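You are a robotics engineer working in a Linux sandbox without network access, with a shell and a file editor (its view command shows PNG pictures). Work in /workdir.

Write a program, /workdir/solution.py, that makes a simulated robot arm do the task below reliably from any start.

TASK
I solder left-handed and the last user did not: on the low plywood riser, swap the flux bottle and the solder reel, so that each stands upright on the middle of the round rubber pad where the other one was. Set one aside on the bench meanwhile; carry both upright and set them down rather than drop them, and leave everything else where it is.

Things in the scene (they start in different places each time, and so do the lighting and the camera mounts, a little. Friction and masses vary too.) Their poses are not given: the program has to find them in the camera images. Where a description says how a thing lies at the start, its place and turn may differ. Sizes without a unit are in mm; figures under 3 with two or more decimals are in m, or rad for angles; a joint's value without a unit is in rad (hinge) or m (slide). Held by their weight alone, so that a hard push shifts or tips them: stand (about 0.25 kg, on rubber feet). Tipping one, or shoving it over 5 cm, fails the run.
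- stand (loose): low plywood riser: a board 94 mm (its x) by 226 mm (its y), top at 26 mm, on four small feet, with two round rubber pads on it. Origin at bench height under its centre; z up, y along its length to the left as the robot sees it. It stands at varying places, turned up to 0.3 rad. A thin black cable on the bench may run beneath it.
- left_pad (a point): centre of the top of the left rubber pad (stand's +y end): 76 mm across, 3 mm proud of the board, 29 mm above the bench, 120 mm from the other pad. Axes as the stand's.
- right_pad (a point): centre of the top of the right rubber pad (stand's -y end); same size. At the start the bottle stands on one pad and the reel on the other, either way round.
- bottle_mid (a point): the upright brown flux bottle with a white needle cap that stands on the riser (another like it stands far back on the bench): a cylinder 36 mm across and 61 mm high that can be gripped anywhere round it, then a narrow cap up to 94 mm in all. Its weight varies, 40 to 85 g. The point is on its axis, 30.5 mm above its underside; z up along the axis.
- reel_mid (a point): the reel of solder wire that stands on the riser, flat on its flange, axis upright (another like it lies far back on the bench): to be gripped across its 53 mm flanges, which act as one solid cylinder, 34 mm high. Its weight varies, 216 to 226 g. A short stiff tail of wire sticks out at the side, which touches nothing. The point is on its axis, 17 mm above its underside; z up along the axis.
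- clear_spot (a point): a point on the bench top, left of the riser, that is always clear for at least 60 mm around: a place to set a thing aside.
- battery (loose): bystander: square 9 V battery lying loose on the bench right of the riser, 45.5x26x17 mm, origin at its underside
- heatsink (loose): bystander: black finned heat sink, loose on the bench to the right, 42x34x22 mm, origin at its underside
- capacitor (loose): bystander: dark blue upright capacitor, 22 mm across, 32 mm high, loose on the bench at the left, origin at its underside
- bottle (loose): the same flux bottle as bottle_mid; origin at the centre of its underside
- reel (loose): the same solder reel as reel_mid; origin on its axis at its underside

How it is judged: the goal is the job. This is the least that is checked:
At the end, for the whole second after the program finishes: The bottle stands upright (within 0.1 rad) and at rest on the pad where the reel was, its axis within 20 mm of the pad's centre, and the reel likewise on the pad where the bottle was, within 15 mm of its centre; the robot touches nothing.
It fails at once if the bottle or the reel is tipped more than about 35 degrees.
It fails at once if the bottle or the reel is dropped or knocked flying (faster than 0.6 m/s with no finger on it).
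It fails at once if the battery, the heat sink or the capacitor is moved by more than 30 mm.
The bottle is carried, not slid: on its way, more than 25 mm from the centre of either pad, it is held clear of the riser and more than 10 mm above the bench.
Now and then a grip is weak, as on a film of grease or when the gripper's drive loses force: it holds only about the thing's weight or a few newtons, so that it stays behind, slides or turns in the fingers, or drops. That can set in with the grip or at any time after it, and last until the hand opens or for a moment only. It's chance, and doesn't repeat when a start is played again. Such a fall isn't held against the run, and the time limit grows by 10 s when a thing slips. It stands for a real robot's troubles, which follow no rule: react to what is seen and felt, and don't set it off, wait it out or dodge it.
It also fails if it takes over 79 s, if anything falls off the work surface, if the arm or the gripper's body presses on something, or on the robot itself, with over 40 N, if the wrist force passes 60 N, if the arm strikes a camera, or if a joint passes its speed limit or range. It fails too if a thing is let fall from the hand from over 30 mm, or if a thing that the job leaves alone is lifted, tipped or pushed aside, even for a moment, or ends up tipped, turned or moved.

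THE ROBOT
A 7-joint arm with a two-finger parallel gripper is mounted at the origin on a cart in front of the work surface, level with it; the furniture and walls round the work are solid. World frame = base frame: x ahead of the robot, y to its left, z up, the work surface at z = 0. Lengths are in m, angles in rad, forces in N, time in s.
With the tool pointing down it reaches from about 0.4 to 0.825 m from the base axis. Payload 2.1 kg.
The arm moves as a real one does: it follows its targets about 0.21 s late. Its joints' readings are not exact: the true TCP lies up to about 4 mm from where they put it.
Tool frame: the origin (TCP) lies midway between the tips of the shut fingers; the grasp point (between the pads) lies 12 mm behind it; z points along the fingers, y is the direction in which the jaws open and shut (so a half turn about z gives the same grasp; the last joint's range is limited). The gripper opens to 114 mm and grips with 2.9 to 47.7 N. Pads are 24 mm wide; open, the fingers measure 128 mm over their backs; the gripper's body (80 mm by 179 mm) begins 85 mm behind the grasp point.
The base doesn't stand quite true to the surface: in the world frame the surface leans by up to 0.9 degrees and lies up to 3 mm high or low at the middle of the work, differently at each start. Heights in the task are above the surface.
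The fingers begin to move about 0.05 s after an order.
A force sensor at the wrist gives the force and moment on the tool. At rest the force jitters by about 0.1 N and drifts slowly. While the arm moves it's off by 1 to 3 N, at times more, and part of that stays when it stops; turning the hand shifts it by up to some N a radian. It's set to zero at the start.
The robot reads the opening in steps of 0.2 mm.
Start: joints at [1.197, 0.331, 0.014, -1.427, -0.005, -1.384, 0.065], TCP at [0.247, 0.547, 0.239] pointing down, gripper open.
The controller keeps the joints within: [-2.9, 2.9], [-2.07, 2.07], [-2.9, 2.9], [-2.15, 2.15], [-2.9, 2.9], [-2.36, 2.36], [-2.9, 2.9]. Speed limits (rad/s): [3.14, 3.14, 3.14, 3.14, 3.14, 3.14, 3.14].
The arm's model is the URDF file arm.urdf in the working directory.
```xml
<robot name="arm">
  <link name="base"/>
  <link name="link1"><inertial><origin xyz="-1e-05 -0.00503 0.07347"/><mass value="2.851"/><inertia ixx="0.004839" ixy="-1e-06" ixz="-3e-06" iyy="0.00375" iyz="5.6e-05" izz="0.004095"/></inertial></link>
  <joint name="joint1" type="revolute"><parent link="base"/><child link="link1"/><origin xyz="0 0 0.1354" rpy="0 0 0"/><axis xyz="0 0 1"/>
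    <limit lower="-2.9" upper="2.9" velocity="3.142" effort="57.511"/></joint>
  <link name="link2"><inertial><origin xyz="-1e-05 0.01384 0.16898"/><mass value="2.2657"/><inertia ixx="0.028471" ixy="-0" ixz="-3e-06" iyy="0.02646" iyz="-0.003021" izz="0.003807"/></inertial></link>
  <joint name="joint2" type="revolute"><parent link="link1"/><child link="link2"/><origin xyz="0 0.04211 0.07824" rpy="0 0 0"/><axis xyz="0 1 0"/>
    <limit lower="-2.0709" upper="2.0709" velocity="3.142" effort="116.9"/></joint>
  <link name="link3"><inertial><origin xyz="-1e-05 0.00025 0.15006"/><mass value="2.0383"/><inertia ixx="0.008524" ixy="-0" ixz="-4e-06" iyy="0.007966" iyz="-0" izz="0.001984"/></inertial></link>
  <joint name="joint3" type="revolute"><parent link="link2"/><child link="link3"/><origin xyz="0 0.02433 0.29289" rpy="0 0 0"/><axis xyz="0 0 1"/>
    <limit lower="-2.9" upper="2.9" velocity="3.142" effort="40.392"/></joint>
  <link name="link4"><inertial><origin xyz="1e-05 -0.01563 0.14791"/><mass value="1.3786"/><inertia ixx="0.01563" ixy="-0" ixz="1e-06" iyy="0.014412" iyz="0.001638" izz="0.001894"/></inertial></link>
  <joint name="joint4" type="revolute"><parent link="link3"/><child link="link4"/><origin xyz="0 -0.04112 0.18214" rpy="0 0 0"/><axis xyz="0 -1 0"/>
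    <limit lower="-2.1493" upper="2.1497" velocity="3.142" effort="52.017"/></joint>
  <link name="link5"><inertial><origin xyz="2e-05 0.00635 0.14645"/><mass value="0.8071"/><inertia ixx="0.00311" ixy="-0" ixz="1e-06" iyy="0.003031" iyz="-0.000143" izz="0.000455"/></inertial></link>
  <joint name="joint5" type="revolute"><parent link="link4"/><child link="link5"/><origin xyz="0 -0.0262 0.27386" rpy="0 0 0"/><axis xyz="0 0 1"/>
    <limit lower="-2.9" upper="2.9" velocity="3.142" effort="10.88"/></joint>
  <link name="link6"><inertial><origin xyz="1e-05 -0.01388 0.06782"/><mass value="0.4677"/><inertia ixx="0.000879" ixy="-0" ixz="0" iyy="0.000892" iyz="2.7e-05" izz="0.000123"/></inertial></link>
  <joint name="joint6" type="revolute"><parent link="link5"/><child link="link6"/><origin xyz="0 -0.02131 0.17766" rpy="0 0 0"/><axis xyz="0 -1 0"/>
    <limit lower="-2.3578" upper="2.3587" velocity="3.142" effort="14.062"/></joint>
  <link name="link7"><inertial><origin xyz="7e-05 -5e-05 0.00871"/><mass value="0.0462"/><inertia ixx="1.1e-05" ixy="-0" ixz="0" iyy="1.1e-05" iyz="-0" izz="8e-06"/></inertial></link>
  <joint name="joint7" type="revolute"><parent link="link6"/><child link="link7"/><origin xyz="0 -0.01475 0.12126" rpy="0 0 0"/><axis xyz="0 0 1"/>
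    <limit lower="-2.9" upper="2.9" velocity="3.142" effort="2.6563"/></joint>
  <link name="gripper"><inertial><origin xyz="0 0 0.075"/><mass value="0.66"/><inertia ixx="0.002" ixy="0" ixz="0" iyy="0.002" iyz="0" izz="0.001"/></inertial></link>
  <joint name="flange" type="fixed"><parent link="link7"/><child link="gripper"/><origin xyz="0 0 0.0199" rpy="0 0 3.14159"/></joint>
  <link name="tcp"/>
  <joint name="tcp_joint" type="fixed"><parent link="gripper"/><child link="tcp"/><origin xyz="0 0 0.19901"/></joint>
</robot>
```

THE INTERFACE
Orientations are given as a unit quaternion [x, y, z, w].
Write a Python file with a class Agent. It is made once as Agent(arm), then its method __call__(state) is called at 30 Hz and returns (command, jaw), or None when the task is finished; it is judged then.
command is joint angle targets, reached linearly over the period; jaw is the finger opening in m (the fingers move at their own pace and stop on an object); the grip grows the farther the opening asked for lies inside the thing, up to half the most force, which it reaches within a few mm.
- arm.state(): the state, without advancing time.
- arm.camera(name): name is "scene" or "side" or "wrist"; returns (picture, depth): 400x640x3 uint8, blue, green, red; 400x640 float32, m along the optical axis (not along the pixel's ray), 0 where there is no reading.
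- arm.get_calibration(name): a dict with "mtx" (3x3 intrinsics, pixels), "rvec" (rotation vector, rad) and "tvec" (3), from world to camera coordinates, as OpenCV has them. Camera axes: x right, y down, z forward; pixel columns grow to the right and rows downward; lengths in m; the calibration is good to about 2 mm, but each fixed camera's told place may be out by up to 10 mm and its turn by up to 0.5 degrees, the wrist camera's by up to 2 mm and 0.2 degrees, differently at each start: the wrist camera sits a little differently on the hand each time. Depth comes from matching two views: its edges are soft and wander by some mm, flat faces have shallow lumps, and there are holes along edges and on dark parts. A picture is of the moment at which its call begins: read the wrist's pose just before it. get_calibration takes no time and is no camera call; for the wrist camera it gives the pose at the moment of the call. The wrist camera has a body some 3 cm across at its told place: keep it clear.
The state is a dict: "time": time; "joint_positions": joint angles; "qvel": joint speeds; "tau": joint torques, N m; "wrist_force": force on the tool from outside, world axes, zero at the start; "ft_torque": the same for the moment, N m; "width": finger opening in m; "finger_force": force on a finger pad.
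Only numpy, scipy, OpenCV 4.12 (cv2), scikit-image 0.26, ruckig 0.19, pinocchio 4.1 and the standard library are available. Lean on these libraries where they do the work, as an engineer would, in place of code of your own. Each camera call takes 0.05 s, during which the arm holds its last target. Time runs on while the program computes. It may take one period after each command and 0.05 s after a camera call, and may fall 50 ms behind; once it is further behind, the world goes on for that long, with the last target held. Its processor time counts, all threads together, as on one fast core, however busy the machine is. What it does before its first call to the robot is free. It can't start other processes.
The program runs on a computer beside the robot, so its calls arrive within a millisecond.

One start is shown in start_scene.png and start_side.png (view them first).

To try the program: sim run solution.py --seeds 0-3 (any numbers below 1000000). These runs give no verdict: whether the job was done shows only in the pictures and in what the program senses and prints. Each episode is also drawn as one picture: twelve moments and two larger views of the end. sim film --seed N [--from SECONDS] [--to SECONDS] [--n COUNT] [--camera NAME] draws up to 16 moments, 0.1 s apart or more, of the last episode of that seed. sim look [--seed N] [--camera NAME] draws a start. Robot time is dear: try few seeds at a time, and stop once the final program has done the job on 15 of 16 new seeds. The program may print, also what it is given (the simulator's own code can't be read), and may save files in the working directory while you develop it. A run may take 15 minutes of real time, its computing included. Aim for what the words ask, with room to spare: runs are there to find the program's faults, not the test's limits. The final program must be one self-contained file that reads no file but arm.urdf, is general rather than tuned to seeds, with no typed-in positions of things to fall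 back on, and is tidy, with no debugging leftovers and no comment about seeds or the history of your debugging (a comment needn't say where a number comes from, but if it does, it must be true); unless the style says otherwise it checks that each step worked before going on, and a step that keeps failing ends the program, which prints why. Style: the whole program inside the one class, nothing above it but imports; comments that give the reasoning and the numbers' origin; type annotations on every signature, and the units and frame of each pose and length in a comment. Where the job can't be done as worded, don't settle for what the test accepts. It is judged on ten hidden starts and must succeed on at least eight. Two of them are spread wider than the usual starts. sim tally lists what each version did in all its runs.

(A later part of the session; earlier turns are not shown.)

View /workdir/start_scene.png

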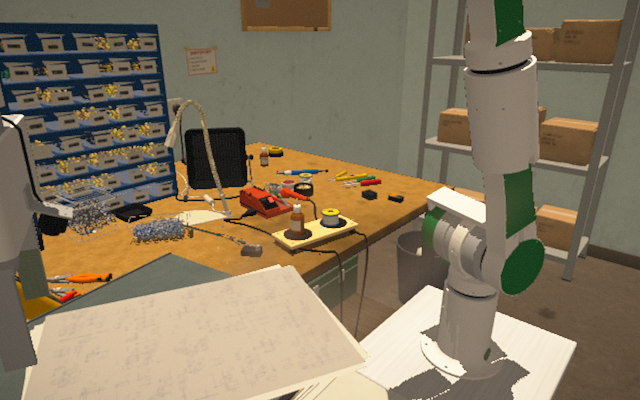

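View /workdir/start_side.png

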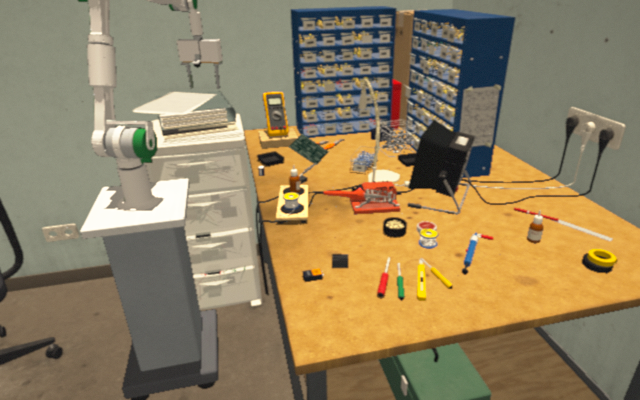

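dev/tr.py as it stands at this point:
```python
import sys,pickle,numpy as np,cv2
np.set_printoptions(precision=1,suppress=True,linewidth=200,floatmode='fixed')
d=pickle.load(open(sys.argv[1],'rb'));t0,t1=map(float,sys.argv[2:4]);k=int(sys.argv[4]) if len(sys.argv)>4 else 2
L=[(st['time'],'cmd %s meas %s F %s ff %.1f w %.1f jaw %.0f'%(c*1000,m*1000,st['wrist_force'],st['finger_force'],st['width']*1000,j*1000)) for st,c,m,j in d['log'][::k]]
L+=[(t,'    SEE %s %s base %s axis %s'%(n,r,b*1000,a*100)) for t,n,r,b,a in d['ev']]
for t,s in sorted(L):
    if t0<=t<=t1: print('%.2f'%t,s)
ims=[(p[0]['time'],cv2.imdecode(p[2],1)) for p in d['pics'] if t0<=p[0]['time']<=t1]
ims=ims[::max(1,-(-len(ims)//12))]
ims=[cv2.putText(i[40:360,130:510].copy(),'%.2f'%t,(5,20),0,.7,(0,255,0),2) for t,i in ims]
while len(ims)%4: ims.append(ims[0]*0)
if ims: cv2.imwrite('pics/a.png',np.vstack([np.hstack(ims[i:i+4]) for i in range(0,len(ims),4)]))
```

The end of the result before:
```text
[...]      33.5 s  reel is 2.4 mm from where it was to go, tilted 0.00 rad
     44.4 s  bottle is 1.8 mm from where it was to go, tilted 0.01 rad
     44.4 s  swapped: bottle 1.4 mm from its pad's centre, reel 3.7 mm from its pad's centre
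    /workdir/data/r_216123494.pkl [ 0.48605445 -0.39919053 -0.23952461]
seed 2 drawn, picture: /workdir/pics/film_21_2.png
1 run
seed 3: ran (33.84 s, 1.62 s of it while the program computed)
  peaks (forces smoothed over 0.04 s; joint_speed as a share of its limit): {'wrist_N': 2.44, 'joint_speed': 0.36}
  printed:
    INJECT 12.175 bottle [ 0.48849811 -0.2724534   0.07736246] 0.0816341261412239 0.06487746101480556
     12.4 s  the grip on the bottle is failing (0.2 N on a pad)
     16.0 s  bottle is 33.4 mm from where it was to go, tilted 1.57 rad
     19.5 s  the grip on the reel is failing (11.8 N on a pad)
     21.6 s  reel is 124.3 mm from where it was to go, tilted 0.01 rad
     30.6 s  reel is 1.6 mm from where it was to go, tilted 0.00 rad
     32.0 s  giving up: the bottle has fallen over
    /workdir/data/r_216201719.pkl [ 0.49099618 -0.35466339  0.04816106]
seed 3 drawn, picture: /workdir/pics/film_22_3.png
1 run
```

```bash
cd /workdir; python dev/tr.py data/r_216123494.pkl 22.4 24 1; cp pics/a.png pics/c.png; python dev/tr.py data/r_215894116.pkl 10.2 12.7 2; cp pics/a.png pics/b.png; python dev/tr.py data/r_216201719.pkl 19.3 19.7 1;  python dev/tr.py data/r_216201719.pkl 12 16.1 4; sim film --seed 1 --from 11.2 --to 12.7 --n 16 --camera wrist
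```

View /workdir/pics/b.png

View /workdir/pics/a.png

```text
22.41 cmd [ 494.1 -360.7   48.4] meas [ 499.6 -339.1   49.6] F [-0.8 -1.5 -1.4] ff 23.8 w 52.0 jaw 43
22.44 cmd [ 493.1 -364.5   48.4] meas [ 499.0 -341.6   49.4] F [-1.7 -0.9 -2.3] ff 23.8 w 52.0 jaw 43
22.48     SEE reel True base [1.0 0.3 5.5] axis [  -0.0    0.3 -100.0]
22.48 cmd [ 492.1 -368.4   48.4] meas [ 498.4 -344.1   49.2] F [-0.7  0.1 -2.1] ff 23.8 w 52.0 jaw 43
22.56 cmd [ 491.0 -372.3   48.4] meas [ 496.2 -352.4   48.9] F [-0.5 -1.2 -2.3] ff 23.8 w 52.0 jaw 43
22.59 cmd [ 490.0 -376.1   48.4] meas [ 495.4 -355.6   48.7] F [-0.6 -1.6 -2.3] ff 23.8 w 52.0 jaw 43
22.62 cmd [ 489.0 -380.0   48.4] meas [ 494.7 -358.6   48.7] F [-0.6 -1.3 -1.3] ff 23.8 w 52.0 jaw 43
22.66 cmd [ 487.9 -383.9   48.4] meas [ 494.0 -361.4   48.6] F [-0.8 -0.9 -2.2] ff 23.8 w 52.2 jaw 43
22.69     SEE reel True base [1.2 0.1 7.2] axis [  -1.0    1.5 -100.0]
22.69 cmd [ 486.9 -387.7   48.4] meas [ 493.3 -364.1   48.7] F [-0.7 -0.3 -0.4] ff 23.8 w 52.4 jaw 43
22.77 cmd [ 485.9 -391.6   48.4] meas [ 492.0 -371.2   49.3] F [-0.0  0.6  0.7] ff 23.8 w 52.9 jaw 43
22.81 cmd [ 484.8 -395.5   48.4] meas [ 490.3 -372.7   49.1] F [-1.3  2.4  0.3] ff 23.8 w 52.9 jaw 43
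22.84 cmd [ 483.8 -399.3   48.4] meas [ 489.9 -374.7   48.8] F [-0.4  3.5  1.4] ff 23.8 w 52.9 jaw 43
22.88 cmd [ 482.8 -403.2   48.4] meas [ 489.6 -377.3   48.9] F [-0.6  3.4  1.4] ff 23.8 w 52.9 jaw 43
22.91     SEE reel True base [ 1.7 -1.5 20.1] axis [ -1.7   6.5 -99.8]
22.91 cmd [ 486.1 -391.8   48.7] meas [ 489.2 -380.4   48.9] F [-0.4  2.1  1.1] ff 23.8 w 52.9 jaw 43
22.99 cmd [ 486.1 -391.8   48.7] meas [ 487.3 -388.9   48.8] F [-0.9  1.8  1.0] ff 23.8 w 52.9 jaw 43
23.02     SEE reel True base [ 2.0 -1.3 20.1] axis [ -2.1   6.7 -99.8]
23.02 cmd [ 486.1 -391.8   48.7] meas [ 485.3 -395.0   48.9] F [-0.6  0.9  2.1] ff 23.8 w 52.9 jaw 83
23.07     SEE reel True base [ 2.2 -1.2 20.2] axis [ -2.5   6.6 -99.8]
23.16 cmd [ 486.1 -391.8   48.7] meas [ 485.4 -395.1   48.9] F [-0.9 -0.9  0.5] ff 0.9 w 52.9 jaw 83
23.19 cmd [ 486.1 -391.8   48.7] meas [ 485.8 -395.1   48.9] F [-0.2 -0.2  0.1] ff 0.0 w 53.4 jaw 83
23.23 cmd [ 486.1 -391.8   48.7] meas [ 485.5 -396.0   48.9] F [-1.0 -1.4  0.3] ff 0.0 w 55.9 jaw 83
23.26 cmd [ 486.1 -391.8   48.7] meas [ 485.6 -396.3   48.9] F [-0.8 -0.4 -0.1] ff 0.0 w 59.2 jaw 83
23.29 cmd [ 486.1 -391.8   48.7] meas [ 485.6 -396.5   48.9] F [-1.1 -0.6  0.3] ff 0.0 w 63.4 jaw 83
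23.32 cmd [ 486.1 -391.8   48.7] meas [ 485.7 -396.4   48.9] F [-1.0 -0.5 -0.0] ff 0.0 w 67.6 jaw 83
23.36 cmd [ 486.1 -391.8   48.7] meas [ 485.8 -396.1   48.9] F [-0.8 -0.1  0.2] ff 0.0 w 72.0 jaw 83
23.39 cmd [ 486.1 -391.8   48.7] meas [ 485.9 -395.7   48.9] F [-1.0 -0.2  0.1] ff 0.0 w 76.4 jaw 83
23.43 cmd [ 486.1 -391.8   48.7] meas [ 486.1 -395.2   48.9] F [-1.0 -0.7  0.3] ff 0.0 w 79.7 jaw 83
23.46 cmd [ 486.1 -391.8   48.7] meas [ 486.4 -394.7   48.9] F [-0.9 -0.8  0.4] ff 0.0 w 81.3 jaw 83
23.49 cmd [ 486.1 -391.8   48.7] meas [ 486.8 -394.1   48.9] F [-0.8 -0.8  0.4] ff 0.0 w 82.2 jaw 83
23.52 cmd [ 486.1 -391.8   48.7] meas [ 486.9 -393.8   48.8] F [-1.0 -0.6  0.3] ff 0.0 w 82.5 jaw 83
23.56 cmd [ 486.1 -391.8   48.7] meas [ 486.8 -393.7   48.9] F [-0.8 -0.9  0.3] ff 0.0 w 82.7 jaw 83
23.59 cmd [ 486.1 -391.8   48.7] meas [ 486.8 -393.6   48.8] F [-0.6 -0.7  0.6] ff 0.0 w 82.9 jaw 83
23.62 cmd [ 486.1 -391.8   48.7] meas [ 486.9 -393.4   48.7] F [-0.7 -0.5  0.1] ff 0.0 w 82.9 jaw 83
23.66 cmd [ 486.1 -391.8   48.7] meas [ 487.0 -393.2   48.6] F [-0.8 -0.6 -0.1] ff 0.0 w 82.9 jaw 83
23.69 cmd [ 486.1 -391.8   49.0] meas [ 486.9 -393.0   48.5] F [-0.9 -0.7  0.3] ff 0.0 w 82.9 jaw 83
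23.73 cmd [ 486.1 -391.8   49.8] meas [ 486.8 -392.9   48.4] F [-1.0 -0.8  0.2] ff 0.0 w 82.9 jaw 83
23.76 cmd [ 486.1 -391.8   51.4] meas [ 486.6 -392.6   48.3] F [-1.0 -0.5  0.2] ff 0.0 w 82.9 jaw 83
23.79 cmd [ 486.1 -391.8   53.7] meas [ 486.5 -392.5   48.2] F [-1.0 -0.7  0.6] ff 0.0 w 82.9 jaw 83
23.82 cmd [ 486.1 -391.8   56.8] meas [ 486.4 -392.3   48.2] F [-1.0 -1.0  0.4] ff 0.0 w 82.9 jaw 83
23.86 cmd [ 486.1 -391.8   60.7] meas [ 486.2 -392.2   48.2] F [-0.8 -0.9  0.5] ff 0.0 w 82.9 jaw 83
23.89 cmd [ 486.1 -391.8   65.4] meas [ 486.0 -392.0   48.5] F [-0.6 -0.8  0.3] ff 0.0 w 82.9 jaw 83
23.93 cmd [ 486.1 -391.8   70.7] meas [ 485.5 -391.6   49.1] F [-1.0 -1.2 -0.5] ff 0.0 w 82.9 jaw 83
23.96 cmd [ 486.1 -391.8   76.5] meas [ 484.8 -391.1   50.3] F [-0.9 -1.0 -0.3] ff 0.0 w 82.9 jaw 83
23.99 cmd [ 486.1 -391.8   82.5] meas [ 484.0 -390.5   51.9] F [-1.3 -0.8 -0.8] ff 0.0 w 82.9 jaw 83
10.24 cmd [ 473.9 -212.2   93.8] meas [ 474.7 -232.1   93.6] F [ 1.5 -1.2 -0.2] ff 23.8 w 35.2 jaw 26
10.31 cmd [ 473.7 -204.2   93.8] meas [ 474.5 -226.7   93.7] F [ 2.5 -3.3 -0.6] ff 23.8 w 35.2 jaw 26
10.38     SEE bottle True base [ 0.9  0.7 15.7] axis [  -1.4    0.7 -100.0]
10.38 cmd [ 473.5 -196.2   93.8] meas [ 474.2 -221.1   93.8] F [ 2.5 -2.9 -1.0] ff 23.8 w 35.4 jaw 26
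10.49 cmd [ 473.2 -188.2   93.8] meas [ 474.0 -210.0   94.0] F [ 2.6 -3.1  0.0] ff 23.8 w 36.1 jaw 26
10.56 cmd [ 473.0 -180.2   93.8] meas [ 474.1 -204.3   94.0] F [ 2.8 -3.1  0.3] ff 23.8 w 36.1 jaw 26
10.59     SEE bottle False base [ 0.9  0.7 15.7] axis [  -1.4    0.7 -100.0]
10.68 cmd [ 473.6 -190.7   93.9] meas [ 473.4 -193.5   93.9] F [ 2.7 -3.0  0.9] ff 23.8 w 36.1 jaw 26
10.71     SEE bottle False base [ 0.9  0.7 15.7] axis [  -1.4    0.7 -100.0]
10.79 cmd [ 473.6 -190.7   93.9] meas [ 471.9 -187.1   94.0] F [ 1.0 -3.0  0.2] ff 0.0 w 36.1 jaw 66
10.86 cmd [ 473.6 -190.7   93.9] meas [ 472.9 -188.2   94.0] F [ 2.1 -2.8 -0.1] ff 0.0 w 38.9 jaw 66
10.93 cmd [ 473.6 -190.7   93.9] meas [ 474.5 -188.9   94.0] F [ 2.6 -2.7 -0.4] ff 0.0 w 46.4 jaw 66
10.99 cmd [ 473.6 -190.7   93.9] meas [ 474.2 -188.6   94.0] F [ 2.4 -2.3 -0.6] ff 0.0 w 55.0 jaw 66
11.06 cmd [ 473.6 -190.7   93.9] meas [ 474.2 -188.4   94.0] F [ 2.9 -2.1 -0.2] ff 0.0 w 62.7 jaw 66
11.12 cmd [ 473.6 -190.7   93.9] meas [ 474.3 -189.1   94.1] F [ 2.5 -2.8 -0.4] ff 0.0 w 65.2 jaw 66
11.19 cmd [ 473.6 -190.7   93.9] meas [ 473.7 -189.4   94.1] F [ 2.0 -2.2 -0.4] ff 0.0 w 65.7 jaw 66
11.26 cmd [ 473.6 -190.7   94.0] meas [ 473.5 -189.7   94.0] F [ 2.1 -2.7 -0.3] ff 0.0 w 65.9 jaw 66
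11.32 cmd [ 473.6 -190.7   95.1] meas [ 473.3 -190.0   94.1] F [ 1.9 -2.6 -0.4] ff 0.0 w 65.9 jaw 66
11.39 cmd [ 473.6 -190.7   99.0] meas [ 473.1 -190.2   94.1] F [ 2.3 -2.5 -0.2] ff 0.0 w 65.9 jaw 66
11.46 cmd [ 473.6 -190.7  106.0] meas [ 472.7 -190.3   94.3] F [ 2.6 -2.6 -0.6] ff 0.0 w 65.9 jaw 66
11.53 cmd [ 473.6 -190.7  116.0] meas [ 472.6 -190.4   95.2] F [ 2.4 -2.4 -0.7] ff 0.0 w 65.9 jaw 66
11.59 cmd [ 473.6 -190.7  127.8] meas [ 472.4 -190.3   97.9] F [ 2.2 -2.0 -0.5] ff 0.0 w 65.9 jaw 66
11.66 cmd [ 473.6 -190.7  139.8] meas [ 472.6 -190.5  104.0] F [ 2.8 -3.0  0.0] ff 0.0 w 65.9 jaw 66
11.72 cmd [ 473.6 -190.7  151.8] meas [ 473.0 -190.7  112.7] F [ 2.8 -3.2  0.5] ff 0.0 w 65.9 jaw 66
11.79 cmd [ 473.6 -190.7  163.8] meas [ 473.5 -190.9  123.0] F [ 2.1 -2.9 -0.2] ff 0.0 w 65.9 jaw 66
11.86 cmd [ 473.6 -190.7  175.7] meas [ 473.7 -191.0  134.0] F [ 1.5 -3.2  0.1] ff 0.0 w 65.9 jaw 66
11.93 cmd [ 473.6 -190.7  186.7] meas [ 473.8 -191.1  145.4] F [ 3.4 -3.4  0.2] ff 0.0 w 65.9 jaw 66
11.99 cmd [ 473.6 -190.7  194.9] meas [ 473.9 -191.1  157.0] F [ 2.7 -2.4 -0.4] ff 0.0 w 65.9 jaw 66
12.06 cmd [ 473.6 -190.7  200.0] meas [ 474.0 -191.2  168.4] F [ 2.6 -1.6 -0.8] ff 0.0 w 65.9 jaw 66
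12.12 cmd [ 473.6 -190.7  202.0] meas [ 474.1 -191.3  178.7] F [ 3.2 -2.9 -0.1] ff 0.0 w 65.9 jaw 66
12.19 cmd [ 473.6 -190.7  202.3] meas [ 474.1 -191.2  187.2] F [ 2.6 -2.9  0.2] ff 0.0 w 65.9 jaw 66
12.26 cmd [ 473.6 -190.7  202.3] meas [ 474.0 -191.1  193.3] F [ 2.3 -1.3  0.2] ff 0.0 w 65.9 jaw 66
12.32 cmd [ 473.6 -190.7  202.3] meas [ 473.8 -191.0  197.0] F [ 2.4 -1.8  0.1] ff 0.0 w 65.9 jaw 66
12.39 cmd [ 473.6 -190.7  202.3] meas [ 473.6 -190.9  199.2] F [ 2.1 -2.2 -0.2] ff 0.0 w 65.9 jaw 66
12.46 cmd [ 473.6 -190.7  202.3] meas [ 473.5 -190.8  200.4] F [ 2.2 -2.1 -0.1] ff 0.0 w 65.9 jaw 66
12.53 cmd [ 473.6 -190.7  202.3] meas [ 473.4 -190.8  201.1] F [ 2.7 -2.1 -0.2] ff 0.0 w 65.9 jaw 66
19.32     SEE reel True base [ 1.5 -0.3  6.5] axis [  -0.3   -0.0 -100.0]
19.32 cmd [ 490.3 -289.1   35.3] meas [ 490.0 -288.6   35.4] F [ 0.1 -0.6 -0.1] ff 23.8 w 51.7 jaw 43
19.41 cmd [ 490.3 -289.1   35.5] meas [ 490.0 -288.6   35.4] F [ 0.0 -0.6  0.6] ff 23.9 w 51.7 jaw 43
19.44 cmd [ 490.3 -289.1   35.9] meas [ 490.0 -288.6   35.4] F [ 0.0 -0.3  0.5] ff 13.9 w 52.0 jaw 43
19.48 cmd [ 490.3 -289.1   36.8] meas [ 490.0 -288.6   35.4] F [ 0.2 -0.5  0.4] ff 12.2 w 52.0 jaw 43
19.51     SEE reel True base [1.3 0.0 6.5] axis [  -0.3    0.3 -100.0]
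19.51 cmd [ 490.0 -288.6   35.4] meas [ 490.0 -288.6   35.4] F [ 0.2 -0.5  0.5] ff 11.8 w 52.0 jaw 83
19.56     SEE reel True base [ 1.4 -0.2  6.5] axis [  -0.2    0.3 -100.0]
19.64 cmd [ 490.0 -288.6   35.4] meas [ 490.0 -288.6   35.4] F [ 0.0 -0.5  0.5] ff 11.7 w 52.0 jaw 83
19.68 cmd [ 490.0 -288.6   35.4] meas [ 490.0 -288.7   35.4] F [ 0.2 -0.5  0.1] ff 0.0 w 52.4 jaw 83
12.11 cmd [ 487.2 -255.8   93.8] meas [ 487.9 -277.5   93.9] F [ 0.1 -1.0 -0.6] ff 23.8 w 35.2 jaw 26
12.21     SEE bottle True base [ 0.4  0.5 16.5] axis [  -0.2    0.2 -100.0]
12.29 cmd [ 486.8 -239.8   93.8] meas [ 487.4 -260.9   94.0] F [-0.6 -0.8  0.4] ff 23.8 w 35.9 jaw 26
12.43     SEE bottle True base [ 0.6  2.2 32.5] axis [ -1.4  -2.9 -99.9]
12.43 cmd [ 487.2 -238.3   93.6] meas [ 487.6 -248.8   94.0] F [ 0.5 -0.8 -1.3] ff 23.8 w 36.1 jaw 26
12.54     SEE bottle True base [ 0.8  1.1 48.9] axis [  -2.2   -0.1 -100.0]
12.66 cmd [ 487.2 -238.3   94.3] meas [ 486.0 -235.7   93.8] F [-0.0 -0.8 -0.3] ff 23.8 w 36.1 jaw 26
12.79 cmd [ 487.2 -238.3  100.5] meas [ 487.4 -237.0   93.8] F [-0.2 -0.8 -0.2] ff 23.8 w 36.1 jaw 26
12.93 cmd [ 487.2 -238.3  110.3] meas [ 486.1 -235.6   95.2] F [ 0.5 -0.6 -1.5] ff 23.8 w 36.1 jaw 26
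13.06 cmd [ 487.2 -238.3  115.8] meas [ 486.9 -236.9  102.8] F [ 0.0 -1.1 -0.2] ff 23.8 w 36.1 jaw 26
13.19 cmd [ 487.2 -238.3  116.2] meas [ 487.4 -237.7  110.7] F [ 0.2 -0.9 -0.8] ff 23.8 w 36.1 jaw 26
13.32 cmd [ 487.2 -238.3  116.2] meas [ 487.3 -238.1  114.4] F [-0.2 -0.8 -0.2] ff 23.8 w 36.1 jaw 26
13.46 cmd [ 487.2 -238.5  116.2] meas [ 487.1 -238.2  115.5] F [ 0.3 -0.8 -0.6] ff 23.8 w 36.1 jaw 26
13.59 cmd [ 487.2 -242.9  116.2] meas [ 487.1 -238.4  115.9] F [ 0.2 -0.8 -1.2] ff 23.8 w 36.1 jaw 26
13.72 cmd [ 487.2 -254.0  116.2] meas [ 487.3 -240.4  116.9] F [-0.3 -0.7 -1.0] ff 23.8 w 36.1 jaw 26
13.86 cmd [ 487.3 -265.4  116.2] meas [ 487.6 -247.3  118.1] F [-0.3 -1.3 -0.7] ff 23.8 w 36.1 jaw 26
13.99 cmd [ 487.3 -270.6  116.2] meas [ 487.5 -257.6  117.4] F [-0.6 -0.8 -0.2] ff 23.8 w 36.1 jaw 26
14.12 cmd [ 487.3 -271.0  116.2] meas [ 487.0 -266.5  116.7] F [-0.9 -0.5 -0.4] ff 23.8 w 36.1 jaw 26
14.26 cmd [ 487.3 -271.0  116.2] meas [ 486.3 -271.1  116.4] F [-0.1 -0.9 -0.6] ff 23.8 w 36.1 jaw 26
14.29     SEE bottle False base [ 0.8  1.1 48.9] axis [  -2.2   -0.1 -100.0]
14.44 cmd [ 487.3 -271.0  116.2] meas [ 487.1 -270.9  116.2] F [ 0.1 -0.9 -0.7] ff 0.0 w 38.9 jaw 66
14.57 cmd [ 487.3 -271.0  116.2] meas [ 487.5 -270.4  116.2] F [-0.4 -1.2 -0.4] ff 0.0 w 55.0 jaw 66
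14.71 cmd [ 487.3 -271.0  116.2] meas [ 487.4 -270.7  116.2] F [-0.5 -0.7 -0.6] ff 0.0 w 65.2 jaw 66
14.84 cmd [ 487.3 -271.0  116.2] meas [ 487.3 -270.9  116.2] F [-0.5 -1.1 -0.7] ff 0.0 w 65.9 jaw 66
14.97 cmd [ 487.3 -271.0  121.2] meas [ 487.1 -271.1  116.2] F [-0.4 -0.8 -0.6] ff 0.0 w 65.9 jaw 66
15.11 cmd [ 487.3 -271.0  138.2] meas [ 486.8 -271.1  117.3] F [ 0.2 -0.8 -0.4] ff 0.0 w 65.9 jaw 66
15.24 cmd [ 487.3 -271.0  162.0] meas [ 486.6 -270.8  126.0] F [-1.0 -1.2 -0.8] ff 0.0 w 65.9 jaw 66
15.38 cmd [ 487.3 -271.0  182.3] meas [ 487.3 -271.2  145.3] F [ 0.9 -0.2 -0.5] ff 0.0 w 65.9 jaw 66
15.51 cmd [ 487.3 -271.0  190.9] meas [ 487.8 -271.5  166.3] F [ 1.0 -0.8 -0.4] ff 0.0 w 65.9 jaw 66
15.64 cmd [ 487.3 -271.0  191.4] meas [ 487.8 -271.5  181.6] F [ 1.1 -0.6  0.5] ff 0.0 w 65.9 jaw 66
15.78 cmd [ 487.3 -271.0  191.4] meas [ 487.4 -271.2  188.2] F [ 0.6 -0.8 -0.6] ff 0.0 w 65.9 jaw 66
15.91 cmd [ 487.3 -271.0  191.4] meas [ 487.2 -271.0  190.2] F [ 0.2 -1.0 -0.5] ff 0.0 w 65.9 jaw 66
picture: /workdir/pics/part_0_1.png
```

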